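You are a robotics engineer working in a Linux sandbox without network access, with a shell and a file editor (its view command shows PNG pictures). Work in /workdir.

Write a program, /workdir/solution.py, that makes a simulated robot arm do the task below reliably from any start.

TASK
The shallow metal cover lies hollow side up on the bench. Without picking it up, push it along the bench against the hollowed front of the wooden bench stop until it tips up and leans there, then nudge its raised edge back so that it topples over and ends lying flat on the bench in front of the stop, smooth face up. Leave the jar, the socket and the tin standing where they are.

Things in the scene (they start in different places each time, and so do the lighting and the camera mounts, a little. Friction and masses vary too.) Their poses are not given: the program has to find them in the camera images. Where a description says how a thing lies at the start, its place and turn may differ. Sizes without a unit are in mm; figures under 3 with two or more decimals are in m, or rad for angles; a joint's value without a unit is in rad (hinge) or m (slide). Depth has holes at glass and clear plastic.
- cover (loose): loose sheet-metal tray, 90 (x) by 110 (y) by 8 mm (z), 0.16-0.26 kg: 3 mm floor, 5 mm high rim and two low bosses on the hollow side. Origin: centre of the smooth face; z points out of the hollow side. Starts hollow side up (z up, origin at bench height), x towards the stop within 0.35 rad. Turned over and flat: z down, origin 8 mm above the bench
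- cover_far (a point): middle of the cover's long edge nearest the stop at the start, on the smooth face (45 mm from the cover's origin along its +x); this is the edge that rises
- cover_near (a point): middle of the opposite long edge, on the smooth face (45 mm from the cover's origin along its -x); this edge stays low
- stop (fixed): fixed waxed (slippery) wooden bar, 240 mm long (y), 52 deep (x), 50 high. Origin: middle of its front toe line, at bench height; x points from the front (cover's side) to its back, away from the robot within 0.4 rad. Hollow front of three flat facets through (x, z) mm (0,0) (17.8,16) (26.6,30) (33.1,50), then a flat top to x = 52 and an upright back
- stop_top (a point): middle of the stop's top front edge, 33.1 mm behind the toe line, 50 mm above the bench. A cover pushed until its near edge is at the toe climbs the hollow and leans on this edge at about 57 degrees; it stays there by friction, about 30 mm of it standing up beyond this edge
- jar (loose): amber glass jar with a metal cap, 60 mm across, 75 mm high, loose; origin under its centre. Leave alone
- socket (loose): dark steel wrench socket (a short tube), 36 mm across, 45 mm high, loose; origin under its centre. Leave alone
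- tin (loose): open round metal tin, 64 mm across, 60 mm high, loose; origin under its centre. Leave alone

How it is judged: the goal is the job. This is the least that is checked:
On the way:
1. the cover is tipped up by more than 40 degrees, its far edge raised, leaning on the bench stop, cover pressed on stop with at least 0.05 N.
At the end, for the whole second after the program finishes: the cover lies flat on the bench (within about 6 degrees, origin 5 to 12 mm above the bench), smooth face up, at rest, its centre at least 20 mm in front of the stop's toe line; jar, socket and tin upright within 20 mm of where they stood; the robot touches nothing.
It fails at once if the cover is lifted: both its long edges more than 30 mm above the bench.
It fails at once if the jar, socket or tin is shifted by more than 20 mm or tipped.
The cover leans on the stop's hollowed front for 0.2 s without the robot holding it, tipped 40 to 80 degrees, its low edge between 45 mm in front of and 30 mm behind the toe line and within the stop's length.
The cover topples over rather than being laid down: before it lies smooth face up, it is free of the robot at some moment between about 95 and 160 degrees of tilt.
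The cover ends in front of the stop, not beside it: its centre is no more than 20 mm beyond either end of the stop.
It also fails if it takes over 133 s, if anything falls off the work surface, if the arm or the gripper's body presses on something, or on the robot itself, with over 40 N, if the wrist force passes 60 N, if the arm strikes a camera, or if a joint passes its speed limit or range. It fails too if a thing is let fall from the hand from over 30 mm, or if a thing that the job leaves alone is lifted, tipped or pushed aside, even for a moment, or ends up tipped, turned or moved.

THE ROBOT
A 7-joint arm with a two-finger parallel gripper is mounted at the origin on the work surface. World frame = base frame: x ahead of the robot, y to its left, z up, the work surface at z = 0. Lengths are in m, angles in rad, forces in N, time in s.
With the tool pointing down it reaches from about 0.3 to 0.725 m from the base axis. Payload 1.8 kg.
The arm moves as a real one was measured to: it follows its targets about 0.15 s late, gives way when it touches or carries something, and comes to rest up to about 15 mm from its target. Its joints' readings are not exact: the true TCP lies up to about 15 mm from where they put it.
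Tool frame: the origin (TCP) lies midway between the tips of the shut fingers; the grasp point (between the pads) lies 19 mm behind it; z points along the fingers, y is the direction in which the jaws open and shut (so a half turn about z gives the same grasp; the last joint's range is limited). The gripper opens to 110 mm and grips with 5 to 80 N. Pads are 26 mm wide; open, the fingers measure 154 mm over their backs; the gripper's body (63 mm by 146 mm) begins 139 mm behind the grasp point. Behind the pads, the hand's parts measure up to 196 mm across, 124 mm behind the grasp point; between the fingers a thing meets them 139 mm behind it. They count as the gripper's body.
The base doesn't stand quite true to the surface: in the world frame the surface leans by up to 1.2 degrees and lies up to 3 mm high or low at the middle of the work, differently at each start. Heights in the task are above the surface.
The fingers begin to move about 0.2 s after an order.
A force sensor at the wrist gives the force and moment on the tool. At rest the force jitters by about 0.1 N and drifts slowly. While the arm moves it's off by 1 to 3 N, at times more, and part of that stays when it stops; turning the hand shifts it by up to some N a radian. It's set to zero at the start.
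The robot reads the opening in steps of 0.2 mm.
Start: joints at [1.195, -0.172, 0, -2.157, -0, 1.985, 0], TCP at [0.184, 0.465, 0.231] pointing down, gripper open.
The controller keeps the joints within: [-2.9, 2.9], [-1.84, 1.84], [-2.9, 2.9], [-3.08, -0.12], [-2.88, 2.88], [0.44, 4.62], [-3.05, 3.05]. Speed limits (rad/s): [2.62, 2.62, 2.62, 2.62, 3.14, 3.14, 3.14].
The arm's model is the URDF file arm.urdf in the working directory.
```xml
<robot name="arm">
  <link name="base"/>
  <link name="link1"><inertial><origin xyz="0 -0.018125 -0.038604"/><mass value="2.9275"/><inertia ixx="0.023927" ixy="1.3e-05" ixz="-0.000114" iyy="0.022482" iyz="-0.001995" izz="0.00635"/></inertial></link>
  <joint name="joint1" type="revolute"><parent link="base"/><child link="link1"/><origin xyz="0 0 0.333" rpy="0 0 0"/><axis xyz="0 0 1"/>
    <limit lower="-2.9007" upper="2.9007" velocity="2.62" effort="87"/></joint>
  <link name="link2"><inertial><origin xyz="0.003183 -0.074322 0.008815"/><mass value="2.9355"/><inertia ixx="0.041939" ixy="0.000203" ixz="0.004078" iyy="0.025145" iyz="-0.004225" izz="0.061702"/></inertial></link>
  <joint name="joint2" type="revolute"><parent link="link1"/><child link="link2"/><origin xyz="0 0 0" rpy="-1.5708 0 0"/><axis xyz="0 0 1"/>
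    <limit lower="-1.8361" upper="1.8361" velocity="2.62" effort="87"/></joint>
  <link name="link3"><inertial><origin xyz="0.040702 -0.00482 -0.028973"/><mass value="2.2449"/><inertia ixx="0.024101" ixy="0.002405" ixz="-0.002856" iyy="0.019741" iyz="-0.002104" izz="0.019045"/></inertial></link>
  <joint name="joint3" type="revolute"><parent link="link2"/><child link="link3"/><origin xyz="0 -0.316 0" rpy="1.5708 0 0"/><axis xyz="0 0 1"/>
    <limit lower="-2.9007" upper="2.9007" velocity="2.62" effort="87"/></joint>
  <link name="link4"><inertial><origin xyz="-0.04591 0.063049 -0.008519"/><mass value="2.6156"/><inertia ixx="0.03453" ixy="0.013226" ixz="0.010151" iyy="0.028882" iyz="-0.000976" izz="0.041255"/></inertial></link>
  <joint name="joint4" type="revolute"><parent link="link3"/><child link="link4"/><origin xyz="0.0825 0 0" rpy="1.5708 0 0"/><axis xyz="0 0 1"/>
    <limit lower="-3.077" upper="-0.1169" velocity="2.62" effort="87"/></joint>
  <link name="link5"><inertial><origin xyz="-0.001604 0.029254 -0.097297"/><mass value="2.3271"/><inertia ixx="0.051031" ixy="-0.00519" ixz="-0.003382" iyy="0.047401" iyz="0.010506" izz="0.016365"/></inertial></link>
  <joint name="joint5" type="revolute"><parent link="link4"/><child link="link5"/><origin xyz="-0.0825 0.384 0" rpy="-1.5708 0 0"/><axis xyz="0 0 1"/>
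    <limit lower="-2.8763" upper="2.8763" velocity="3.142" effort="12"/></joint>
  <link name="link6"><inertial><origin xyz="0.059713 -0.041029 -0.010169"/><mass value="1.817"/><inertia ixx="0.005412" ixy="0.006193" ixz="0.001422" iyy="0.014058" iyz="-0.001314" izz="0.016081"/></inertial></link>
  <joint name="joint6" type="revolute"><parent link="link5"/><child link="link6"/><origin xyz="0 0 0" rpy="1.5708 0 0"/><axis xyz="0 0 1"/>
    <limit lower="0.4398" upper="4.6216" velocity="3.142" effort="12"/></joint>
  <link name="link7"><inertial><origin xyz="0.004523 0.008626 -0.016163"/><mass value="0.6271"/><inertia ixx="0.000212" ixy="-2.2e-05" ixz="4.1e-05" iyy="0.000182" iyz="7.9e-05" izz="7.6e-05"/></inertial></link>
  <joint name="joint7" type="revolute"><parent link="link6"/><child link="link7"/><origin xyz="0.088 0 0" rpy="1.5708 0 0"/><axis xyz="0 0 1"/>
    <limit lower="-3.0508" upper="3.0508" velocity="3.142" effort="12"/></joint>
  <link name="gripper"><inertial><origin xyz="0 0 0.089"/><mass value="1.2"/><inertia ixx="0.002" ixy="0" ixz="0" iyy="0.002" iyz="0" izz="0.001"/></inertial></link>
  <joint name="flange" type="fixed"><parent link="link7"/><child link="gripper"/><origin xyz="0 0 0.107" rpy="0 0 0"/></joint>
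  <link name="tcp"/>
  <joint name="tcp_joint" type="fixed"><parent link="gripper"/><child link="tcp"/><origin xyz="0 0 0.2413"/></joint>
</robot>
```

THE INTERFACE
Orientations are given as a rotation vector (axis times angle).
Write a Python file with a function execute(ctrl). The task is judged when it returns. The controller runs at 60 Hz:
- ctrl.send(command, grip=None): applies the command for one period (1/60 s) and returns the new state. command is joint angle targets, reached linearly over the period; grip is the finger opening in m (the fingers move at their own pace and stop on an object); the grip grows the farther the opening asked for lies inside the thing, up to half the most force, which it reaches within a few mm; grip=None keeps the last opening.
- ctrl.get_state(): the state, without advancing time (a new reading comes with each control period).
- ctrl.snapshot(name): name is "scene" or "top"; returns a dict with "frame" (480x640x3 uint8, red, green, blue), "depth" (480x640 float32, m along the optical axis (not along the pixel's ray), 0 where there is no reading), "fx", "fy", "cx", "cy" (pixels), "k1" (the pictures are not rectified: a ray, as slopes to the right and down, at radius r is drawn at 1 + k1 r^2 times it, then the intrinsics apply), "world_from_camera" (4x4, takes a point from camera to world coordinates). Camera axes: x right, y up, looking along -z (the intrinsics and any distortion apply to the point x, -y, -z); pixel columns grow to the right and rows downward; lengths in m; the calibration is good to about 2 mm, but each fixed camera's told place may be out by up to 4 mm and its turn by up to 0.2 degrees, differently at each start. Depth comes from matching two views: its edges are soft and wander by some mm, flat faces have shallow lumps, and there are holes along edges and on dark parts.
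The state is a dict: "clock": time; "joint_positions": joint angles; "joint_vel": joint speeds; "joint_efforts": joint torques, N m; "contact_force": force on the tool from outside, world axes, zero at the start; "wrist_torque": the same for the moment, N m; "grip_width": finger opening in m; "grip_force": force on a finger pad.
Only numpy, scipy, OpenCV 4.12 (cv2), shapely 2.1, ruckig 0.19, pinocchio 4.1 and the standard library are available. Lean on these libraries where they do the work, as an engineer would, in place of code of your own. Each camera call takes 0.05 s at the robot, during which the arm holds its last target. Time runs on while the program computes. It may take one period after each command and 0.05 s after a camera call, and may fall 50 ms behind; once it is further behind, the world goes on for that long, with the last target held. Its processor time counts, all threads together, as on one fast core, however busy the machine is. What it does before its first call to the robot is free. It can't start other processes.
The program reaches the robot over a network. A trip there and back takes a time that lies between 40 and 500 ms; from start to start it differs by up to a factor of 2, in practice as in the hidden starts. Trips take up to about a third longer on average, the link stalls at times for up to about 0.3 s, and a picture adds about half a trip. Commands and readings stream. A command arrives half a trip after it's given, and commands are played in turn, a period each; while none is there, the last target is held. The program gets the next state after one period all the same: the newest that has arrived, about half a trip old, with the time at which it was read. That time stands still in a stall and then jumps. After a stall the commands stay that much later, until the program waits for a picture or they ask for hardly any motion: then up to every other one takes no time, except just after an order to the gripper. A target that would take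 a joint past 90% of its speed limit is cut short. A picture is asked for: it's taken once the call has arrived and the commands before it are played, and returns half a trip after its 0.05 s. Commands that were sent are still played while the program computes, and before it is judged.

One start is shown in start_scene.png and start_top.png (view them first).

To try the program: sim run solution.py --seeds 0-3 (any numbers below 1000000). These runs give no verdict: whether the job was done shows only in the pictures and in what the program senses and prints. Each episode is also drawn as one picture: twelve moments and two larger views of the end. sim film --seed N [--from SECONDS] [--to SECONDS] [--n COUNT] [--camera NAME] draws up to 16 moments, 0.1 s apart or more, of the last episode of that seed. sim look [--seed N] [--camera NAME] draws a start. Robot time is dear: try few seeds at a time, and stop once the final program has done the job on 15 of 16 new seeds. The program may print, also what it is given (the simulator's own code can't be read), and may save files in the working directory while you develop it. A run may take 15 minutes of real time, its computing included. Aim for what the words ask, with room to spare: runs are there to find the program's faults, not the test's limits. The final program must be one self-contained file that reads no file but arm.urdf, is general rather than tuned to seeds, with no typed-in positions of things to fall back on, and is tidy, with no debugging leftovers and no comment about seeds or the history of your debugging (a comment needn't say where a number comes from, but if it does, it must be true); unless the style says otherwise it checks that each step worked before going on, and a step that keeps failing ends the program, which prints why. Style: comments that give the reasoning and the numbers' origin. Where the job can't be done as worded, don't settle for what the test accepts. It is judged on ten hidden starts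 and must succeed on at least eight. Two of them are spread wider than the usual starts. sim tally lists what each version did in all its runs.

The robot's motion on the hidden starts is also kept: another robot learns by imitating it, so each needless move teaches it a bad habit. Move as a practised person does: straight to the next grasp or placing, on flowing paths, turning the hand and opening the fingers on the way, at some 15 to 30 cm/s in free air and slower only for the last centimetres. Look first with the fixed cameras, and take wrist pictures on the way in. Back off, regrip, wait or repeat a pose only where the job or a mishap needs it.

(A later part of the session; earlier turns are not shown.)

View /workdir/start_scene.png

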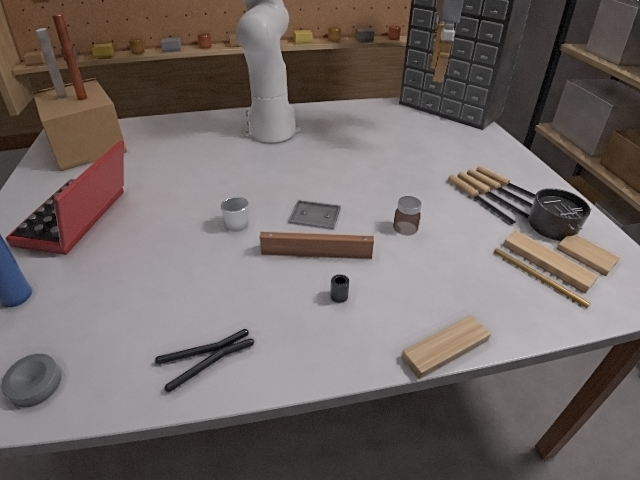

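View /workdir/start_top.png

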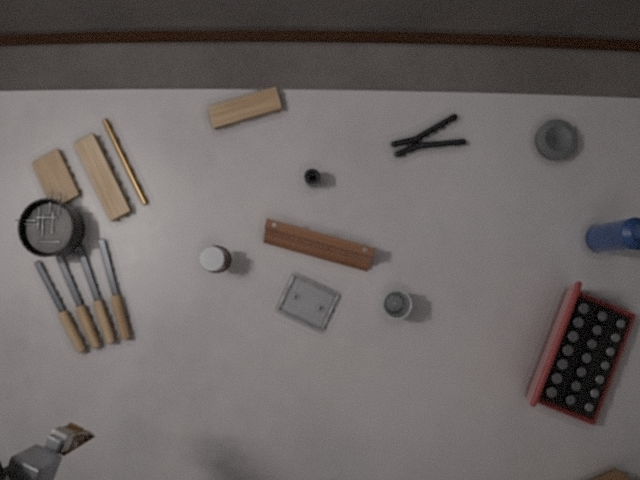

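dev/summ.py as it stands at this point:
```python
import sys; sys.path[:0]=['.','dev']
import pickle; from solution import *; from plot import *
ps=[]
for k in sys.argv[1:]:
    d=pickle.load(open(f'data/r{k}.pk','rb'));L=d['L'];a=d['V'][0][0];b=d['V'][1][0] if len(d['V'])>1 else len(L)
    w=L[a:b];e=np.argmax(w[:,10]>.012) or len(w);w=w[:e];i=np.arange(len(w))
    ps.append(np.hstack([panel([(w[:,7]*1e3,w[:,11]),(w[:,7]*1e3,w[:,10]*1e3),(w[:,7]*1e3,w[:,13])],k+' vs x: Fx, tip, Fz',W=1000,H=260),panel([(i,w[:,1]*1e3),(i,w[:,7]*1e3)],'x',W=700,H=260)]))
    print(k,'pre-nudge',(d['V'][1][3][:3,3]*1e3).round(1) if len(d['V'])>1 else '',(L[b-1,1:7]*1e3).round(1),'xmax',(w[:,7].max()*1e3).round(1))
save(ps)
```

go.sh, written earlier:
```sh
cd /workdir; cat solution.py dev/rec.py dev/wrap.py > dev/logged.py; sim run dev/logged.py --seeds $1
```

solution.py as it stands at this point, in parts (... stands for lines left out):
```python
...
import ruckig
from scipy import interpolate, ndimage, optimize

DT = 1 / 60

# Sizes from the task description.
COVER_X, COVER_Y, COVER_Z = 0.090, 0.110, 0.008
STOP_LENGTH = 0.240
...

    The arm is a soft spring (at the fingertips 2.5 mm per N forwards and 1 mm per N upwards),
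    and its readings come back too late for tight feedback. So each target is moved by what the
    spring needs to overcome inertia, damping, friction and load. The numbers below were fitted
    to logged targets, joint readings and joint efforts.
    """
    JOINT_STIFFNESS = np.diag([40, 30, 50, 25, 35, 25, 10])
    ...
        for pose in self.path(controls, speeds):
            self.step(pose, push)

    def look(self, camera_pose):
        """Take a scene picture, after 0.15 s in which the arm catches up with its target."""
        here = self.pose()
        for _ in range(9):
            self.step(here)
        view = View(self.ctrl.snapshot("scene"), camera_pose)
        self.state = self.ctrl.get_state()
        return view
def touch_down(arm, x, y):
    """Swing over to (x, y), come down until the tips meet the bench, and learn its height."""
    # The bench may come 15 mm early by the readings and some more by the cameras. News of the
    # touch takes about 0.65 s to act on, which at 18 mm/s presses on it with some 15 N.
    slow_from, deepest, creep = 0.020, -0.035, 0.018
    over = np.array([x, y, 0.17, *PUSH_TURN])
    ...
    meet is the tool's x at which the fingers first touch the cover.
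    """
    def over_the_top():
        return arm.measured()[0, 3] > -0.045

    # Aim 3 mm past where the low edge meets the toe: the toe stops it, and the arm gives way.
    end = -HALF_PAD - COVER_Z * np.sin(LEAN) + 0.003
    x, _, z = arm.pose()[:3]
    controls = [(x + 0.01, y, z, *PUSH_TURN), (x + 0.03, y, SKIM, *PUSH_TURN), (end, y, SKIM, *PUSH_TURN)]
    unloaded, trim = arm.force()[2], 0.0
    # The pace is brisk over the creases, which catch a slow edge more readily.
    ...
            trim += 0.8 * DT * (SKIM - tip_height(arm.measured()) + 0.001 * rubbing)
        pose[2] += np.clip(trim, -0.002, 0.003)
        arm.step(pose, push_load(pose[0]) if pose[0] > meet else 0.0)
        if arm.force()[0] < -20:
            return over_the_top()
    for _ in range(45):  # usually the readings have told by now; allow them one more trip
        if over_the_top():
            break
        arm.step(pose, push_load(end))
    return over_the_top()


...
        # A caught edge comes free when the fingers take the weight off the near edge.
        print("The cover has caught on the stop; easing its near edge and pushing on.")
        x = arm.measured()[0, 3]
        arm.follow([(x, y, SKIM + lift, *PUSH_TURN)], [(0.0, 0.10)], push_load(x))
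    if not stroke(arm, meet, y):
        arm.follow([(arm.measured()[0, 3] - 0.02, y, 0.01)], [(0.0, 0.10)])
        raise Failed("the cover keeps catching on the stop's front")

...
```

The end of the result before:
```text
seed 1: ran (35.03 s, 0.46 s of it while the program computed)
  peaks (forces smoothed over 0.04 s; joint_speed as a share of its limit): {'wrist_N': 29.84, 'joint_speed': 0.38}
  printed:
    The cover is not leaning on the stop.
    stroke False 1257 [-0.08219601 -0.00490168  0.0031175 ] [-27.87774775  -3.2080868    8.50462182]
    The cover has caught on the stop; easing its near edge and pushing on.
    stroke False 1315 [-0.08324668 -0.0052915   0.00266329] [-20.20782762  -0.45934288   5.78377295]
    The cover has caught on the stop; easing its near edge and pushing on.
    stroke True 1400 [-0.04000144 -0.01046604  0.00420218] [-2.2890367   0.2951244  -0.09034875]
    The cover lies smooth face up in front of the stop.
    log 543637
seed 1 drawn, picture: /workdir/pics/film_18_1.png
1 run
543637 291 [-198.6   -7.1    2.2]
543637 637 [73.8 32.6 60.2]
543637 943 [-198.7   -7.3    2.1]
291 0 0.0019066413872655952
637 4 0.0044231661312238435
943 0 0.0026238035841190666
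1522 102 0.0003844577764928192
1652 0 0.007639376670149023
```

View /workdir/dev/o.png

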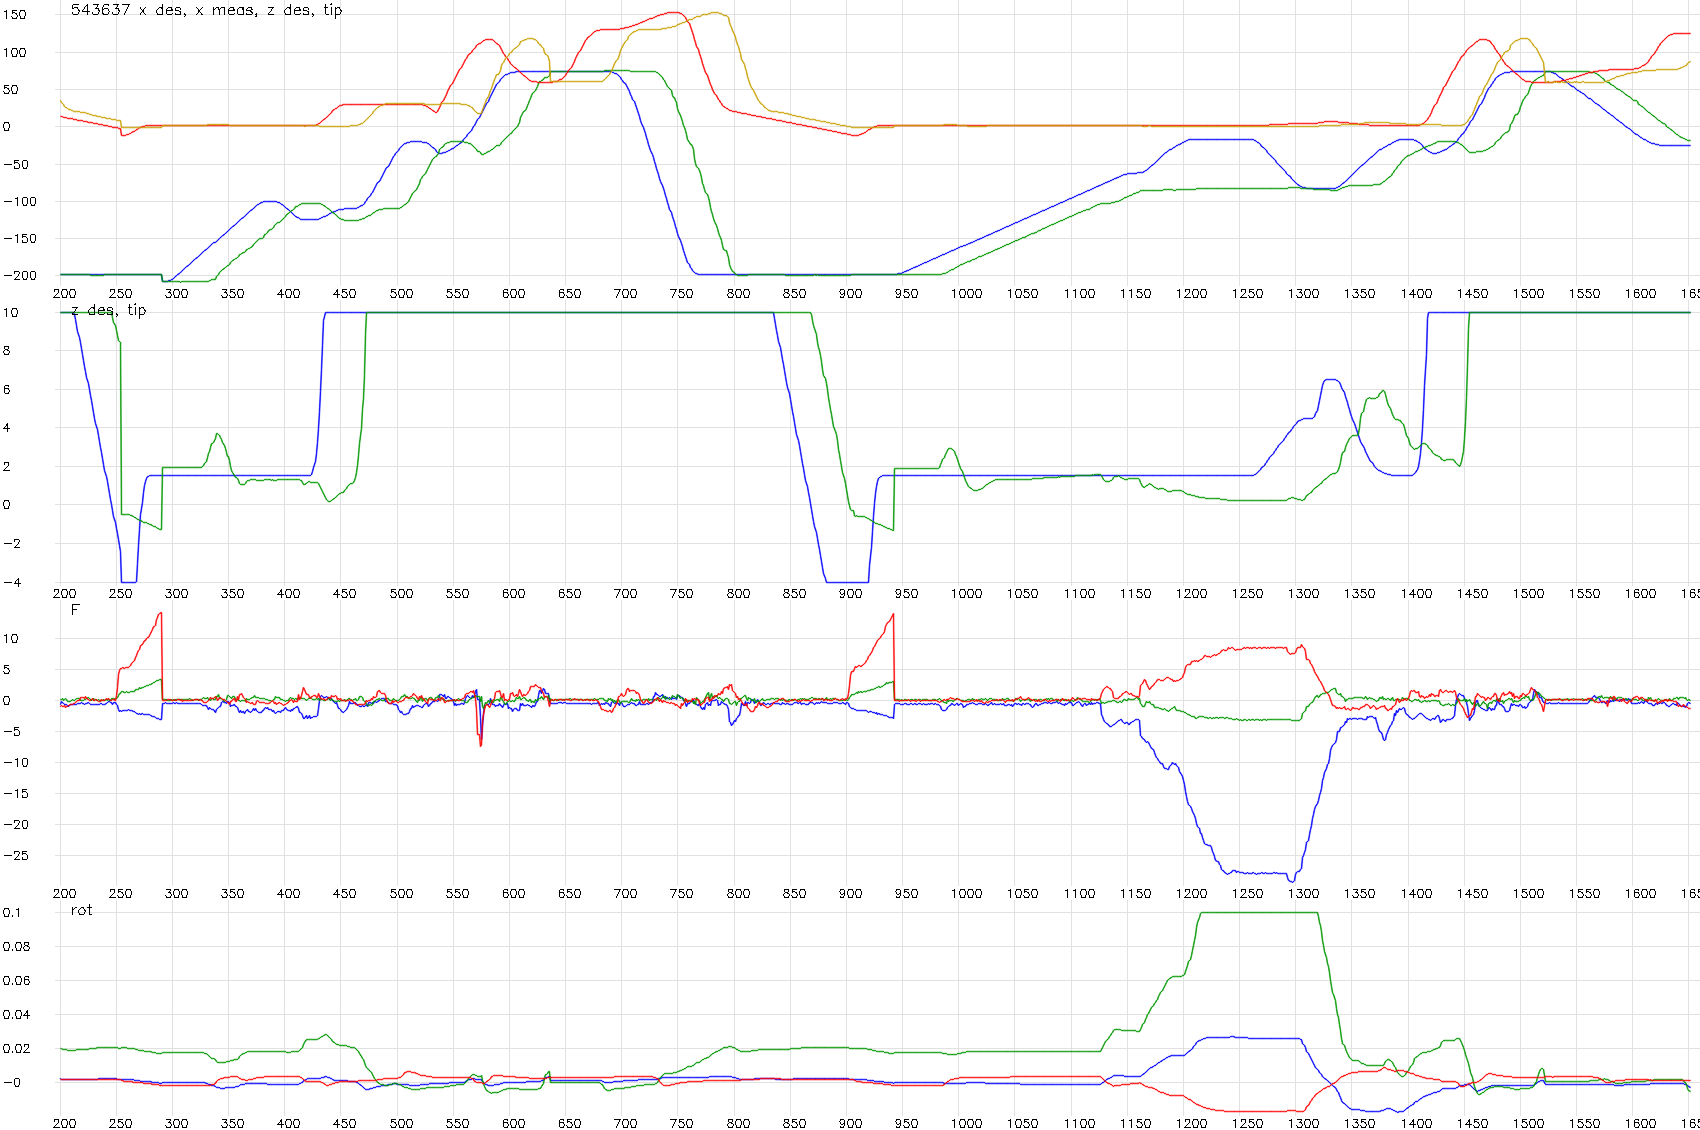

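```bash
cd /workdir; python3 - <<'E'
s=open('solution.py').read()
def rep(a,b):
    global s
    assert s.count(a)==1,a
    s=s.replace(a,b)
rep('''    def look(self, camera_pose):
        """Take a scene picture, after 0.15 s in which the arm catches up with its target."""
        here = self.pose()
        for _ in range(9):
            self.step(here)
''','''    def hold(self, seconds, push=0.0):
        here = self.pose()
        for _ in range(round(seconds / DT)):
            self.step(here, push)

    def look(self, camera_pose):
        """Take a scene picture, once the arm has caught up with its target."""
        self.hold(0.15)
''')
rep('''        if arm.force()[0] < -20:
            return over_the_top()
    for _ in range(45):  # usually the readings have told by now; allow them one more trip
        if over_the_top():
            break
        arm.step(pose, push_load(end))
''','''        if blocked():
            break
    for _ in range(round(NEWS_DELAY / DT)):  # usually the readings have told by now
        if over_the_top() or blocked():
            break
        arm.hold(DT, push_load(end))
''')
rep('''        return arm.measured()[0, 3] > -0.045

''','''        return arm.measured()[0, 3] > -0.045

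    def blocked():
        return arm.force()[0] < -20  # three times what the climb takes

''')
rep('''[(0.0, 0.10)], push_load(x))
''','''[(0.0, 0.10)], push_load(x))
        arm.hold(NEWS_DELAY, push_load(x))  # until the readings no longer show the old strain
''')
rep('''DT = 1 / 60
''','''DT = 1 / 60
NEWS_DELAY = 0.8  # from an order to the reading that shows its effect; 0.5 to 0.7 s was measured
''')
rep('''    # touch takes about 0.65 s to act on, which at 18 mm/s presses on it with some 15 N.''','''    # touch comes so late that even at 18 mm/s the tips press on the bench with some 15 N.''')
rep('''The numbers below were fitted
    to logged targets, joint readings and joint efforts.''','''The numbers below are round
    values that reproduce this arm's logged joint efforts.''')
open('solution.py','w').write(s)
E
cat solution.py; awk 'length>105' solution.py; sh dev/go.sh 7-9 > out.txt; cat out.txt; K=$(grep ' log ' out.txt | awk '{print $2}'); python3 dev/show.py $K >/dev/null; python3 dev/summ.py $K
```

View /workdir/dev/o.png

View /workdir/dev/o2.png

```text
"""Turn the metal cover over by pushing it up the bench stop and toppling it back.

1. Find the bench, the stop and the cover with the fixed cameras.
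2. Touch the bench behind the cover and look at the fingers there. The joint readings are
   out by up to 15 mm, and the edge to be pushed is only 8 mm high.
3. Push with both fingertips, just clear of the bench, until the low edge meets the toe.
4. Let go, pass over the cover, and look whether it leans.
5. Draw its raised edge back past the balance point, lift away, and look how it lies.

Positions are in the stop's frame unless said otherwise: origin in the middle of the toe line,
x into the stop, z up from the bench. Units are m, rad, N and s.
"""
import cv2
import numpy as np
import pinocchio as pin
import ruckig
from scipy import interpolate, ndimage, optimize

DT = 1 / 60
NEWS_DELAY = 0.8  # from an order to the reading that shows its effect; 0.5 to 0.7 s was measured

# Sizes from the task description.
COVER_X, COVER_Y, COVER_Z = 0.090, 0.110, 0.008
STOP_LENGTH = 0.240
STOP_TOP = np.array([0.0331, 0.050])
STOP_BACK = 0.052
HALF_PAD = 0.013

STOP_CORNERS = np.array([(x, y, z) for y in (-STOP_LENGTH / 2, STOP_LENGTH / 2) for x, z in
                         [(0, 0), STOP_TOP, (STOP_BACK, STOP_TOP[1]), (STOP_BACK, 0)]])
LEAN = np.arctan2(STOP_TOP[1], STOP_TOP[0])  # the cover's tilt with its low edge at the toe

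# A finger's thickness at some heights above its tip, read off a scene camera picture.
FINGER_PROFILE = [(0.0, 0.001), (0.020, 0.010), (0.040, 0.018), (0.060, 0.025), (0.080, 0.031)]

# Two fingertips this far apart square the cover up as they push, and leave 20 mm of its
# 110 mm edge to spare on either side.
OPENING = 0.070

# The near edge's upper corner, which the fingers push, sinks from 8 to 4.4 mm as the cover
# tips up. Tips that rub on the bench make the arm stick and slip. This height lies between.
SKIM = 0.0015

# The hand leans a degree towards the stop, so the leading corners of the tips are the lowest.
PUSH_TURN = (0.0, 0.02, 0.0)

# The nudge starts 10 mm above the stop, and 15 mm below the leaning cover's raised edge.
NUDGE_HEIGHT = 0.060

# How much lower the tips are than the readings say, per metre reached further out. Measured
# from the readings at which they met the bench at the two ends of a push.
SAG = 0.013

ATTEMPTS = 3


class Failed(Exception):
    """A step did not work; the message says why."""


def planar(x=0.0, y=0.0, yaw=0.0):
    T = np.eye(4)
    T[:3, :3] = pin.rpy.rpyToMatrix(0.0, 0.0, float(yaw))
    T[:2, 3] = x, y
    return T


def transform(T, points):
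    return np.asarray(points) @ T[:3, :3].T + T[:3, 3]


# ---------------------------------------------------------------- seeing

class View:
    """A picture, with the camera's pose in the frame in which points are given and returned."""

    def __init__(self, shot, pose=None):
        self.shot = shot
        self.pose = shot["world_from_camera"] if pose is None else pose
        rgb = shot["frame"].astype(np.float32)
        self.warmth = rgb[..., 0] - rgb[..., 2]  # wood is warm; bench and shadows are grey
        # Logarithms, so that the step at an edge doesn't depend on how strong the light is.
        self.brightness = np.log(rgb.mean(axis=2) + 5)
        self.blue = np.log(rgb[..., 2] + 5)  # the orange fingers are dark in it even when well lit

    def rebase(self, T):
        """From now on use the frame whose pose in the present frame is T."""
        self.pose = np.linalg.inv(T) @ self.pose

    def points(self, step):
        """The depth readings of every step-th row and column, as points."""
        s = self.shot
        v, u = np.nonzero(s["depth"][::step, ::step])
        v, u = v * step, u * step
        drawn = np.c_[(u - s["cx"]) / s["fx"], (v - s["cy"]) / s["fy"]]
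        ray = drawn
        for _ in range(5):
            ray = drawn / (1 + s["k1"] * np.sum(ray ** 2, axis=1, keepdims=True))
        ray = np.c_[ray[:, 0], -ray[:, 1], -np.ones(len(ray))]
        return transform(self.pose, ray * s["depth"][v, u][:, None])

    def project(self, points):
        s = self.shot
        c = (points - self.pose[:3, 3]) @ self.pose[:3, :3]
        x, y = -c[..., 0] / c[..., 2], c[..., 1] / c[..., 2]
        k = 1 + s["k1"] * (x * x + y * y)
        return np.stack([s["cx"] + s["fx"] * x * k, s["cy"] + s["fy"] * y * k], axis=-1)

    def outline(self, corners):
        """Points 4 mm apart on a convex body's silhouette, and the outward pixel direction."""
        uv = self.project(corners)
        hull = cv2.convexHull(uv.astype(np.float32), returnPoints=False).ravel()
        points, normals = [], []
        for a, b in zip(hull, np.roll(hull, -1)):
            n = max(1, int(np.linalg.norm(corners[b] - corners[a]) / 0.004))
            points.append(corners[a] + np.outer((np.arange(n) + 0.5) / n, corners[b] - corners[a]))
            du, dv = (uv[b] - uv[a]) / np.linalg.norm(uv[b] - uv[a])
            normals.append(np.tile([dv, -du], (n, 1)))
        return np.vstack(points), np.vstack(normals)


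def sample(image, uv):
    return ndimage.map_coordinates(image, [uv[..., 1], uv[..., 0]], order=1, mode="nearest")


def maximise(score, start, steps):
    """The nearest maximum of score, to a twentieth of the steps, and its value."""
    n = len(start)
    options = dict(initial_simplex=np.vstack([np.zeros(n), np.eye(n)]), xatol=0.05, fatol=np.inf)
    best = optimize.minimize(lambda d: -score(start + d * steps), np.zeros(n),
                             method="Nelder-Mead", options=options)
    return start + best.x * steps, -best.fun


def find_bench(view):
    """The frame on the bench below the world's origin, from a plane through the arm's reach."""
    p = view.points(4)
    p = p[(p[:, 0] > 0.3) & (np.hypot(p[:, 0], p[:, 1]) < 0.8) & (abs(p[:, 1]) < 0.35)]
    A = np.c_[p[:, :2], np.ones(len(p))]
    on_bench = abs(p[:, 2]) < 0.02
    for band in (0.008, 0.005, 0.004, 0.004):  # ends at twice the depth noise seen on the bench
        plane = np.linalg.lstsq(A[on_bench], p[on_bench, 2], rcond=None)[0]
        on_bench = abs(p[:, 2] - A @ plane) < band
    T = np.eye(4)
    T[:3, :3] = pin.exp3(np.array([plane[1], -plane[0], 0.0]))
    T[2, 3] = plane[2]
    return T


def fit_stop(view, guess):
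    """Refine the stop's (x, y, yaw) on its outline, which is far sharper in colour than in depth."""
    points, normals = view.outline(transform(planar(*guess), STOP_CORNERS))
    points = transform(np.linalg.inv(planar(*guess)), points)

    def contrast(pose):
        uv = view.project(transform(planar(*pose), points))
        return np.mean(sample(image, uv - gap * normals) - sample(image, uv + gap * normals))

    pose = np.array(guess)
    for gap in (3.0, 1.0):  # pixels to either side of the outline: coarse, then fine
        image = cv2.GaussianBlur(view.warmth, (0, 0), 0.8 * gap)
        pose, score = maximise(contrast, pose, gap * np.array([0.002, 0.002, 0.01]))
    return pose, score


def find_stop(view):
    """The stop's (x, y, yaw) on the bench: the bar of its height and length that is wooden."""
    p = view.points(2)
    p = p[(p[:, 2] > 0.030) & (p[:, 2] < 0.065) & (np.hypot(p[:, 0], p[:, 1]) < 0.9), :2]
    cells = tuple(((p + 0.9) / 0.006).astype(int).T)
    grid = np.zeros((301, 301), bool)
    grid[cells] = True
    labels = ndimage.label(grid, np.ones((3, 3)))[0][cells]
    found = []
    for label in np.unique(labels):
        centre, size, angle = cv2.minAreaRect(p[labels == label].astype(np.float32))
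        yaw = np.radians(angle + (90 if size[0] > size[1] else 0))
        yaw = (yaw + np.pi / 2) % np.pi - np.pi / 2
        if abs(max(size) - STOP_LENGTH) < 0.03 and min(size) < 0.06 and abs(yaw) < 1.0:
            # The part higher than 30 mm lies from 27 to 52 mm behind the toe.
            toe = np.array(centre) - 0.039 * np.array([np.cos(yaw), np.sin(yaw)])
            found.append(fit_stop(view, (*toe, yaw)))
    if not found:
        raise Failed("the top camera shows no bar of the stop's size")
    return max(found, key=lambda fit: fit[1])[0]


def cover_sides(inset, z):
    """16 points along each of the cover's four sides, in its own frame."""
    half = np.array([COVER_X, COVER_Y]) / 2
    sides = np.full((2, 2, 16, 3), float(z))
    for across, along in ((0, 1), (1, 0)):
        sides[across, :, :, across] = np.array([[-1], [1]]) * (half[across] - inset)
        sides[across, :, :, along] = np.linspace(-1, 1, 16) * (half[along] - 0.006)
    return sides.reshape(4, 16, 3)


def find_cover(view):
    """The (x, y, yaw) of the cover lying hollow side up in front of the stop, or None.

    It is too thin to show well in depth, and may look darker or brighter than the bench, but
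    its rim draws a thin dark line. So look for four such lines that make its rectangle.
    """
    cell, pad = 0.002, 37  # the padding is the cover's half diagonal, in cells
    x, y = np.meshgrid(np.arange(-0.32, 0.0, cell), np.arange(-0.22, 0.22, cell), indexing="ij")
    plan = sample(view.brightness, view.project(np.dstack([x, y, np.full_like(x, COVER_Z / 2)])))
    lines = cv2.morphologyEx(cv2.GaussianBlur(plan, (0, 0), 1.0), cv2.MORPH_BLACKHAT, np.ones((7, 7)))
    lines = np.pad(np.minimum(lines, 0.10), pad)  # capped, so that one black thing can't win
    rim = cover_sides(0.001, COVER_Z / 2)
    best, guess = 0.0, None
    for yaw in np.arange(-0.8, 0.81, 0.05):
        shifts = np.round(transform(planar(yaw=yaw), rim)[..., :2] / cell).astype(int) + pad
        sides = [sum(lines[i:i + x.shape[0], j:j + x.shape[1]] for i, j in side) / len(side)
                 for side in shifts]
        score = np.prod(sides, axis=0)
        at = np.unravel_index(score.argmax(), score.shape)
        if score[at] > best:
            best, guess = score[at], np.array([x[at], y[at], yaw])
    if best ** 0.25 < 0.035:  # from above, the rim measured 5 to 9 % darker than its surroundings
        return None

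    image = cv2.GaussianBlur(view.brightness, (0, 0), 0.8)
    both = np.array([cover_sides(-0.005, COVER_Z / 2), rim])

    def contrast(pose):
        outside, on_rim = sample(image, view.project(transform(planar(*pose), both)))
        return np.mean(outside - on_rim)

    return maximise(contrast, guess, np.array([0.002, 0.002, 0.02]))[0]


def find_fingers(view, tool):
    """How far along x and y the fingers really are from the given tool frame.

    Their outline tells where they are across the camera's view, and depth how far off.
    """
    points, normals = [], []
    for side in (-1, 1):
        corners = [(x, side * (OPENING / 2 + y), -height) for height, thickness in FINGER_PROFILE
                   for x in (-HALF_PAD, HALF_PAD) for y in (0, thickness)]
        p, n = view.outline(transform(tool, corners))
        real = p[:, 2] < tool[2, 3] + FINGER_PROFILE[-1][0] - 0.005  # the model's cut end is no edge
        points.append(p[real])
        normals.append(n[real])
    points, normals = np.vstack(points), np.vstack(normals)
    image = cv2.GaussianBlur(view.blue, (0, 0), 0.6)

    def contrast(shift):
        uv = view.project(points + (shift @ np.eye(2, 3))[..., None, :])
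        step = sample(image, uv + normals) - sample(image, uv - normals)
        return np.mean(np.tanh(step / 0.6), axis=-1)  # 1 if the whole outline is a strong edge

    shifts = np.mgrid[-0.03:0.031:0.002, -0.03:0.031:0.002].reshape(2, -1).T
    shift, score = maximise(contrast, shifts[contrast(shifts).argmax()], np.full(2, 0.001))
    if score < 0.3:
        raise Failed("the scene camera does not show the fingers where they should be")

    # Use the fingers' front faces 50 to 100 mm up, where they are wide enough for good depth.
    p = transform(np.linalg.inv(tool), view.points(1) - [*shift, 0])
    on_face = ((abs(p[:, 0]) < 0.03) & (abs(abs(p[:, 1]) - OPENING / 2 - 0.014) < 0.007)
               & (p[:, 2] < -0.05) & (p[:, 2] > -0.10))
    if on_face.sum() < 20:
        raise Failed("the scene camera has no depth readings on the fingers")
    sight = view.pose[:2, 3] - tool[:2, 3]
    return shift + (np.median(p[on_face, 0]) - HALF_PAD) * sight / sight[0]


def check_clear(view, x_from, x_to, y):
    """Fail if something tall other than the stop stands where the fingers will pass."""
    p = view.points(2)
    half_width = OPENING / 2 + FINGER_PROFILE[-2][1]
    in_lane = (p[:, 0] > x_from) & (p[:, 0] < x_to) & (abs(p[:, 1] - y) < half_width)
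    on_stop = (p[:, 0] > 0) & (p[:, 0] < STOP_BACK + 0.02)  # its edges are soft in depth
    if np.sum(in_lane & ~on_stop & (p[:, 2] > 0.03)) > 10:  # more than a few stray readings
        raise Failed("something that must be left alone stands in the fingers' way")


def is_leaning(view, y):
    """Whether the cover's edge stands high enough above the stop, at y, to be nudged."""
    p = view.points(1)
    above_stop = (p[:, 0] > 0.035) & (p[:, 0] < 0.055) & (abs(p[:, 1] - y) < COVER_Y / 2)
    in_reach = (p[:, 2] > NUDGE_HEIGHT + 0.006) & (p[:, 2] < 0.085)
    return np.sum(above_stop & in_reach) > 40  # the fingers' soft edges leave a few readings there


def face_height(view, y):
    """The height of what lies in front of the stop at y, outside the strip that the stop hides."""
    p = view.points(1)
    p = p[(p[:, 0] > -0.085) & (p[:, 0] < -0.045) & (abs(p[:, 1] - y) < 0.035) & (p[:, 2] < 0.03), 2]
    return np.median(p) if len(p) > 50 else np.nan


# ---------------------------------------------------------------- moving

class Arm:
    """Moves the tool through poses (x, y, z, rotation vector) in the stop's frame.

    With no rotation the tool points down and the fingertips stand in a line along the stop.

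    The arm is a soft spring (at the fingertips 2.5 mm per N forwards and 1 mm per N upwards),
    and its readings come back too late for tight feedback. So each target is moved by what the
    spring needs to overcome inertia, damping, friction and load. The numbers below are round
    values that reproduce this arm's logged joint efforts.
    """
    JOINT_STIFFNESS = np.diag([40, 30, 50, 25, 35, 25, 10])
    JOINT_DAMPING = np.diag([4, 6, 5, 5, 3, 2, 1])
    FLANGE_STIFFNESS = np.diag([750, 750, 750, 15, 15, 15])
    FLANGE_DAMPING = np.diag([37, 37, 37, 2, 2, 2])
    FRICTION = np.array([0.8, 1.15, 0.8, 0.9, 0.7, 0.85, 0.47])
    MOTOR_INERTIA = np.array([0.2, 0.3, 0.2, 0.05, 0.03, 0.03, 0.03])
    WEIGHT_NOT_HELD = np.array([0, 0.047, 0, 0.03, 0, 0.02, 0])  # as a share of the gravity torque
    DOWN = np.diag([1.0, -1.0, -1.0])

    def __init__(self, ctrl):
        self.ctrl = ctrl
        self.model = pin.buildModelFromUrdf("arm.urdf")
        self.data = self.model.createData()
        self.tcp, self.flange = self.model.getFrameId("tcp"), self.model.getFrameId("gripper")
        self.state = ctrl.get_state()
        self.q = np.array(self.state["joint_positions"])
        self.velocity, self.acceleration, self.sliding, self.steady = np.zeros((4, 7))
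        self.stop = np.eye(4)  # the stop's frame, in the world as the joint readings have it
< truncated lines 323-329 >
...lf.model, self.data, q, frame, pin.LOCAL_WORLD_ALIGNED)

    def pose(self):
        """The pose last asked for."""
        T = np.linalg.inv(self.stop) @ self.tool(self.q)
        return np.r_[T[:3, 3], pin.log3(T[:3, :3] @ self.DOWN)]

    def measured(self):
        """The tool's frame by the newest reading."""
        return np.linalg.inv(self.stop) @ self.tool(np.array(self.state["joint_positions"]))

    def force(self):
        return np.array(self.state["contact_force"]) @ self.stop[:3, :3]

    def correct(self, shift):
        """Take note that the tool really is this far from where the readings put it."""
        self.stop[:3, 3] -= self.stop[:3, :3] @ shift

    def solve(self, pose):
        """Joint angles near the present ones. Joint 3 stays put, which keeps the elbow up."""
        position = transform(self.stop, pose[:3])
        rotation = self.stop[:3, :3] @ pin.exp3(pose[3:]) @ self.DOWN
        q, free = self.q.copy(), np.arange(7) != 2
        for _ in range(3):
            T = self.tool(q)
            error = np.r_[position - T[:3, 3], pin.log3(rotation @ T[:3, :3].T)]
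            q[free] += np.linalg.solve(self.jacobian(q, self.tcp)[:, free], error)
        if np.max(abs(q - self.q)) > 2.0 * DT:
            raise Failed("the path leads out of the arm's reach")
        return q

    def step(self, pose, push=0.0):
        """Spend one period going to pose, against a load of push newtons along x."""
        q = self.solve(pose)
        velocity = (q - self.q) / DT
        self.acceleration += 0.6 * ((velocity - self.velocity) / DT - self.acceleration)
        self.sliding = np.clip(self.sliding + (q - self.q) / 0.001, -1, 1)  # turns over in 2 mrad
        self.q, self.velocity = q, velocity

        gravity = pin.computeGeneralizedGravity(self.model, self.data, q).copy()
        steady = (self.FRICTION * self.sliding + self.WEIGHT_NOT_HELD * gravity
                  + push * self.stop[:3, 0] @ self.jacobian(q, self.tcp)[:3])
        self.steady += 0.25 * (steady - self.steady)  # so that the targets don't jump
        inertia = (pin.rnea(self.model, self.data, q, velocity, self.acceleration) - gravity
                   + self.MOTOR_INERTIA * self.acceleration)
        J = self.jacobian(q, self.flange)
        damping = (self.JOINT_DAMPING + J.T @ self.FLANGE_DAMPING @ J) @ velocity
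        stiffness = self.JOINT_STIFFNESS + J.T @ self.FLANGE_STIFFNESS @ J
        target = q + np.linalg.solve(stiffness, self.steady + inertia + damping)
        self.state = self.ctrl.send(target, OPENING)

    def path(self, controls, speeds):
        """Yield a pose per period along the B-spline that runs from here by the control poses.

        A control pose may leave out its rotation. speeds lists the stretches of the path as
        (distance left at the stretch's end, top speed); the last one ends at rest.
        """
        controls = np.array([self.pose()] + [np.r_[c, np.zeros(6 - len(c))] for c in controls])
        degree = min(3, len(controls) - 1)
        knots = np.r_[np.zeros(degree), np.linspace(0, 1, len(controls) - degree + 1), np.ones(degree)]
        curve = interpolate.BSpline(knots, controls, degree)
        u = np.linspace(0, 1, 400)
        along = np.r_[0, np.cumsum(np.linalg.norm(np.diff(curve(u)[:, :3], axis=0), axis=1))]
        curve = interpolate.CubicSpline(along, curve(u))

        timer, goal, now = ruckig.Ruckig(1, DT), ruckig.InputParameter(1), ruckig.OutputParameter(1)
        goal.max_acceleration, goal.max_jerk = [0.6], [5.0]
        goal.current_position = [0.0]
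        for i, (left, speed) in enumerate(speeds):
            following = speeds[i + 1][1] if i + 1 < len(speeds) else 0.0
            goal.target_position, goal.max_velocity = [along[-1] - left], [speed]
            goal.target_velocity = [min(speed, following)]
            result = ruckig.Result.Working
            while result == ruckig.Result.Working:
                result = timer.update(goal, now)
                now.pass_to_input(goal)
                yield curve(now.new_position[0])

    def follow(self, controls, speeds, push=0.0):
        for pose in self.path(controls, speeds):
            self.step(pose, push)

    def hold(self, seconds, push=0.0):
        here = self.pose()
        for _ in range(round(seconds / DT)):
            self.step(here, push)

    def look(self, camera_pose):
        """Take a scene picture, once the arm has caught up with its target."""
        self.hold(0.15)
        view = View(self.ctrl.snapshot("scene"), camera_pose)
        self.state = self.ctrl.get_state()
        return view


# ---------------------------------------------------------------- the job

def persist(looking):
    """The result of a step that only looks, with new pictures if it fails."""
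    for _ in range(ATTEMPTS - 1):
        try:
            return looking()
        except Failed as why:
            print(f"Looking again: {why}.")
    return looking()


def survey(ctrl):
    """Return both views in the stop's frame, that frame in the world, and the cover's pose.

    Each view is tied to the bench and the stop as it sees them itself. What is then measured
    in it is free of the error in that camera's told place.
    """
    top, scene = View(ctrl.snapshot("top")), View(ctrl.snapshot("scene"))
    top_bench, scene_bench = find_bench(top), find_bench(scene)
    top.rebase(top_bench)
    scene.rebase(scene_bench)
    guess = find_stop(top)
    in_top, in_scene = planar(*guess), planar(*fit_stop(scene, guess)[0])
    top.rebase(in_top)
    scene.rebase(in_scene)
    stop = top_bench @ in_top
    stop[2, 3] = (stop[2, 3] + (scene_bench @ in_scene)[2, 3]) / 2  # each is some mm out in height
    for view in (top, scene):
        cover = find_cover(view)
        if cover is not None:
            return top, scene, stop, cover
    raise Failed("neither camera shows the cover lying in front of the stop")


def tip_height(tool):
    """The height of the lowest corner of the fingertips."""
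    corners = [(x, y, 0) for x in (-HALF_PAD, HALF_PAD) for y in (-OPENING / 2, OPENING / 2)]
    return transform(tool, corners)[:, 2].min()


def touch_down(arm, x, y):
    """Swing over to (x, y), come down until the tips meet the bench, and learn its height."""
    # The bench may come 15 mm early by the readings and some more by the cameras. News of the
    # touch comes so late that even at 18 mm/s the tips press on the bench with some 15 N.
    slow_from, deepest, creep = 0.020, -0.035, 0.018
    over = np.array([x, y, 0.17, *PUSH_TURN])
    controls = [(arm.pose() + over) / 2, over] + [(x, y, z, *PUSH_TURN) for z in (0.08, 0.03, deepest)]
    lifts = []
    for pose in arm.path(controls, [(slow_from - deepest, 0.28), (0.0, creep)]):
        arm.step(pose)
        height = tip_height(arm.measured())
        if height < 0.06:
            lifts.append(arm.force()[2])
            if min(lifts[-3:]) > max(np.median(lifts), 0) + 3.5:  # motion alone gives up to 3 N
                break
    else:
        raise Failed("the fingertips did not meet the bench")
    arm.correct([0, 0, -height - 0.0005])  # pressed with 5 N, the tips read about 0.5 mm low
    arm.follow([(x, y, SKIM, *PUSH_TURN)], [(0.0, 0.06)])


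def push_load(x):
    """The force to expect with the tool at x, as logged in pushes and rounded up.

    The far edge meets the toe at x = -103 mm, the creases at -85 and -74 mm, and the top at
    -59 mm. Left to find this force by lagging behind, the arm would also dip and bear down on
    the cover, and that locks the far edge in a crease.
    """
    return np.interp(x, [-0.112, -0.100, -0.088, -0.076, -0.065, -0.052, -0.020],
                     [1.3, 2.8, 4.0, 6.8, 5.6, 3.4, 1.5])


def stroke(arm, meet, y):
    """Push on to the toe in one stroke. Return whether the far edge came over the stop's top.

    meet is the tool's x at which the fingers first touch the cover.
    """
    def over_the_top():
        return arm.measured()[0, 3] > -0.045

    def blocked():
        return arm.force()[0] < -20  # three times what the climb takes

    # Aim 3 mm past where the low edge meets the toe: the toe stops it, and the arm gives way.
    end = -HALF_PAD - COVER_Z * np.sin(LEAN) + 0.003
    x, _, z = arm.pose()[:3]
    controls = [(x + 0.01, y, z, *PUSH_TURN), (x + 0.03, y, SKIM, *PUSH_TURN), (end, y, SKIM, *PUSH_TURN)]
    unloaded, trim = arm.force()[2], 0.0
    # The pace is brisk over the creases, which catch a slow edge more readily.
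    for pose in arm.path(controls, [(0.012, 0.085), (0.0, 0.05)]):
        if pose[0] < -0.09:
            # Until the climb, trim the height slowly, and rise 1 mm per N if the tips rub.
            rubbing = max(0.0, arm.force()[2] - unloaded - 1.5)
            trim += 0.8 * DT * (SKIM - tip_height(arm.measured()) + 0.001 * rubbing)
        pose[2] += np.clip(trim, -0.002, 0.003)
        arm.step(pose, push_load(pose[0]) if pose[0] > meet else 0.0)
        if blocked():
            break
    for _ in range(round(NEWS_DELAY / DT)):  # usually the readings have told by now
        if over_the_top() or blocked():
            break
        arm.hold(DT, push_load(end))
    return over_the_top()


def push_up(arm, meet, y):
    """Push the cover up the hollow until its low edge is at the toe."""
    for lift in (0.003, 0.005):
        if stroke(arm, meet, y):
            return
        # A caught edge comes free when the fingers take the weight off the near edge.
        print("The cover has caught on the stop; easing its near edge and pushing on.")
        x = arm.measured()[0, 3]
        arm.follow([(x, y, SKIM + lift, *PUSH_TURN)], [(0.0, 0.10)], push_load(x))
        arm.hold(NEWS_DELAY, push_load(x))  # until the readings no longer show the old strain
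    if not stroke(arm, meet, y):
        arm.follow([(arm.measured()[0, 3] - 0.02, y, 0.01)], [(0.0, 0.10)])
        raise Failed("the cover keeps catching on the stop's front")


def nudge_start(stop, y):
    """The pose behind the raised edge from which the nudge starts."""
    # One fingertip, 8 mm thick where it touches, takes the middle of the edge. The other passes
    # beside the cover, on the side towards the stop's middle.
    y -= np.copysign(OPENING / 2 + 0.004, y)
    # The leaning cover reaches to x = 50 mm; leave 12 mm between it and the fingers.
    x = COVER_X * np.cos(LEAN) + 0.012 + HALF_PAD
    # Pointing down, the tool reaches only 0.725 m. Further out, slant it so the wrist stays in,
    # and allow for the lower rear corner and the overhang that this gives the fingers.
    slant = np.clip(3.0 * (np.hypot(*transform(stop, [x, y, 0])[:2]) - 0.69), 0.0, 0.35)
    return np.array([x + 0.015 * slant, y, NUDGE_HEIGHT + HALF_PAD * slant, 0.0, -slant, 0.0])


def pass_over(arm, behind):
    """Back off the low edge and swing over the 80 mm high cover to the pose behind it."""
    y, turn = arm.pose()[1], behind[3:]
    arm.follow([(-0.040, y, 0.003), (-0.035, y, 0.06), (0.0, (y + behind[1]) / 2, 0.12, *(turn / 2)),
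                (*behind[:2], 0.125, *turn), behind], [(0.015, 0.18), (0.0, 0.08)])


def nudge(arm, behind):
    """Draw the raised edge back over its balance point, and lift away."""
    # The edge rises 15 mm on its arc. The fingers rise with it, or their friction would drag
    # it down and drive the low edge out. It tips at about 97 degrees, with the tool at
    # x = 0, and then falls away faster than the fingers follow.
    _, y, z = behind[:3]
    turn = behind[3:]
    arm.follow([(behind[0] - 0.014, y, z, *turn), (0.04, y, z + 0.016, *turn), (0.0, y, 0.077, *turn),
                (-0.025, y, 0.077, *turn), (-0.025, y, 0.125, *turn)], [(0.05, 0.07), (0.0, 0.16)])


def turn_cover_over(ctrl):
    arm = Arm(ctrl)
    top, scene, stop, cover = persist(lambda: survey(ctrl))

    # Land in line with the near edge's middle, 25 mm behind it: more than readings and camera err.
    edge = transform(planar(*cover), [(-COVER_X / 2, side * COVER_Y / 2, 0) for side in (-1, 1)])
    meet, y = edge[:, 0].min() - HALF_PAD, edge[:, 1].mean()
    x = meet - 0.025
    behind = nudge_start(stop, y)
    check_clear(top, x - HALF_PAD, 0.0, y)
    check_clear(top, 0.0, behind[0] + HALF_PAD, behind[1])
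    arm.stop = stop @ pin.SE3(pin.exp3(np.array([0, -SAG, 0])), np.array([0, 0, -SAG * x])).homogeneous

    # A cover that slips back stays in this lane, so every attempt can start from the same spot.
    for _ in range(ATTEMPTS):
        touch_down(arm, x, y)
        shift = persist(lambda: find_fingers(arm.look(scene.pose), arm.measured()))
        arm.correct([*shift, 0])
        push_up(arm, meet, y)
        pass_over(arm, behind)
        if not is_leaning(arm.look(scene.pose), y):
            print("The cover is not leaning on the stop.")
            arm.follow([behind + [0, 0, 0.07, 0, 0, 0]], [(0.0, 0.2)])
            continue
        nudge(arm, behind)
        view = arm.look(scene.pose)
        height = face_height(view, y)  # 8 mm with the smooth face up, 3 mm with the hollow up
        if 0.0055 < height < 0.012:
            return
        if not (is_leaning(view, y) or 0.0015 < height < 0.0045):
            # Another round would turn it back if it is over after all.
            raise Failed("the cover fell, but the camera does not show it flat and smooth face up")
        print("The cover did not topple over.")
    raise Failed(f"the cover is not turned over after {ATTEMPTS} attempts")


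def execute(ctrl):
    try:
        turn_cover_over(ctrl)
        print("The cover lies smooth face up in front of the stop.")
    except Failed as why:
        print(f"Stopped: {why}.")
    controls = [(x + 0.01, y, z, *PUSH_TURN), (x + 0.03, y, SKIM, *PUSH_TURN), (end, y, SKIM, *PUSH_TURN)]
seed 7: ran (16.96 s, 0.32 s of it while the program computed)
  peaks (forces smoothed over 0.04 s; joint_speed as a share of its limit): {'wrist_N': 14.25, 'joint_speed': 0.25}
  printed:
    The cover lies smooth face up in front of the stop.
    log 509439
seed 8: ran (17.33 s, 0.25 s of it while the program computed)
  peaks (forces smoothed over 0.04 s; joint_speed as a share of its limit): {'wrist_N': 20.58, 'joint_speed': 0.29}
  printed:
    The cover lies smooth face up in front of the stop.
    log 562826
seed 9: ran (16.01 s, 0.23 s of it while the program computed)
  peaks (forces smoothed over 0.04 s; joint_speed as a share of its limit): {'wrist_N': 10.46, 'joint_speed': 0.27}
  printed:
    The cover lies smooth face up in front of the stop.
    log 547933
seed 7 drawn, picture: /workdir/pics/film_21_7.png
seed 8 drawn, picture: /workdir/pics/film_21_8.png
seed 9 drawn, picture: /workdir/pics/film_21_9.png
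3 run
509439 pre-nudge [ 74.3 -24.   60.4] [ 74.7 -23.1  60.    0.   -0.    0. ] xmax -17.4
562826 pre-nudge [74.  37.1 60.2] [74.7 36.8 60.  -0.  -0.   0. ] xmax -22.2
547933 pre-nudge [ 75.9 -22.6  63.2] [  77.8  -22.9   62.7    0.  -208.    -0. ] xmax -19.2
```

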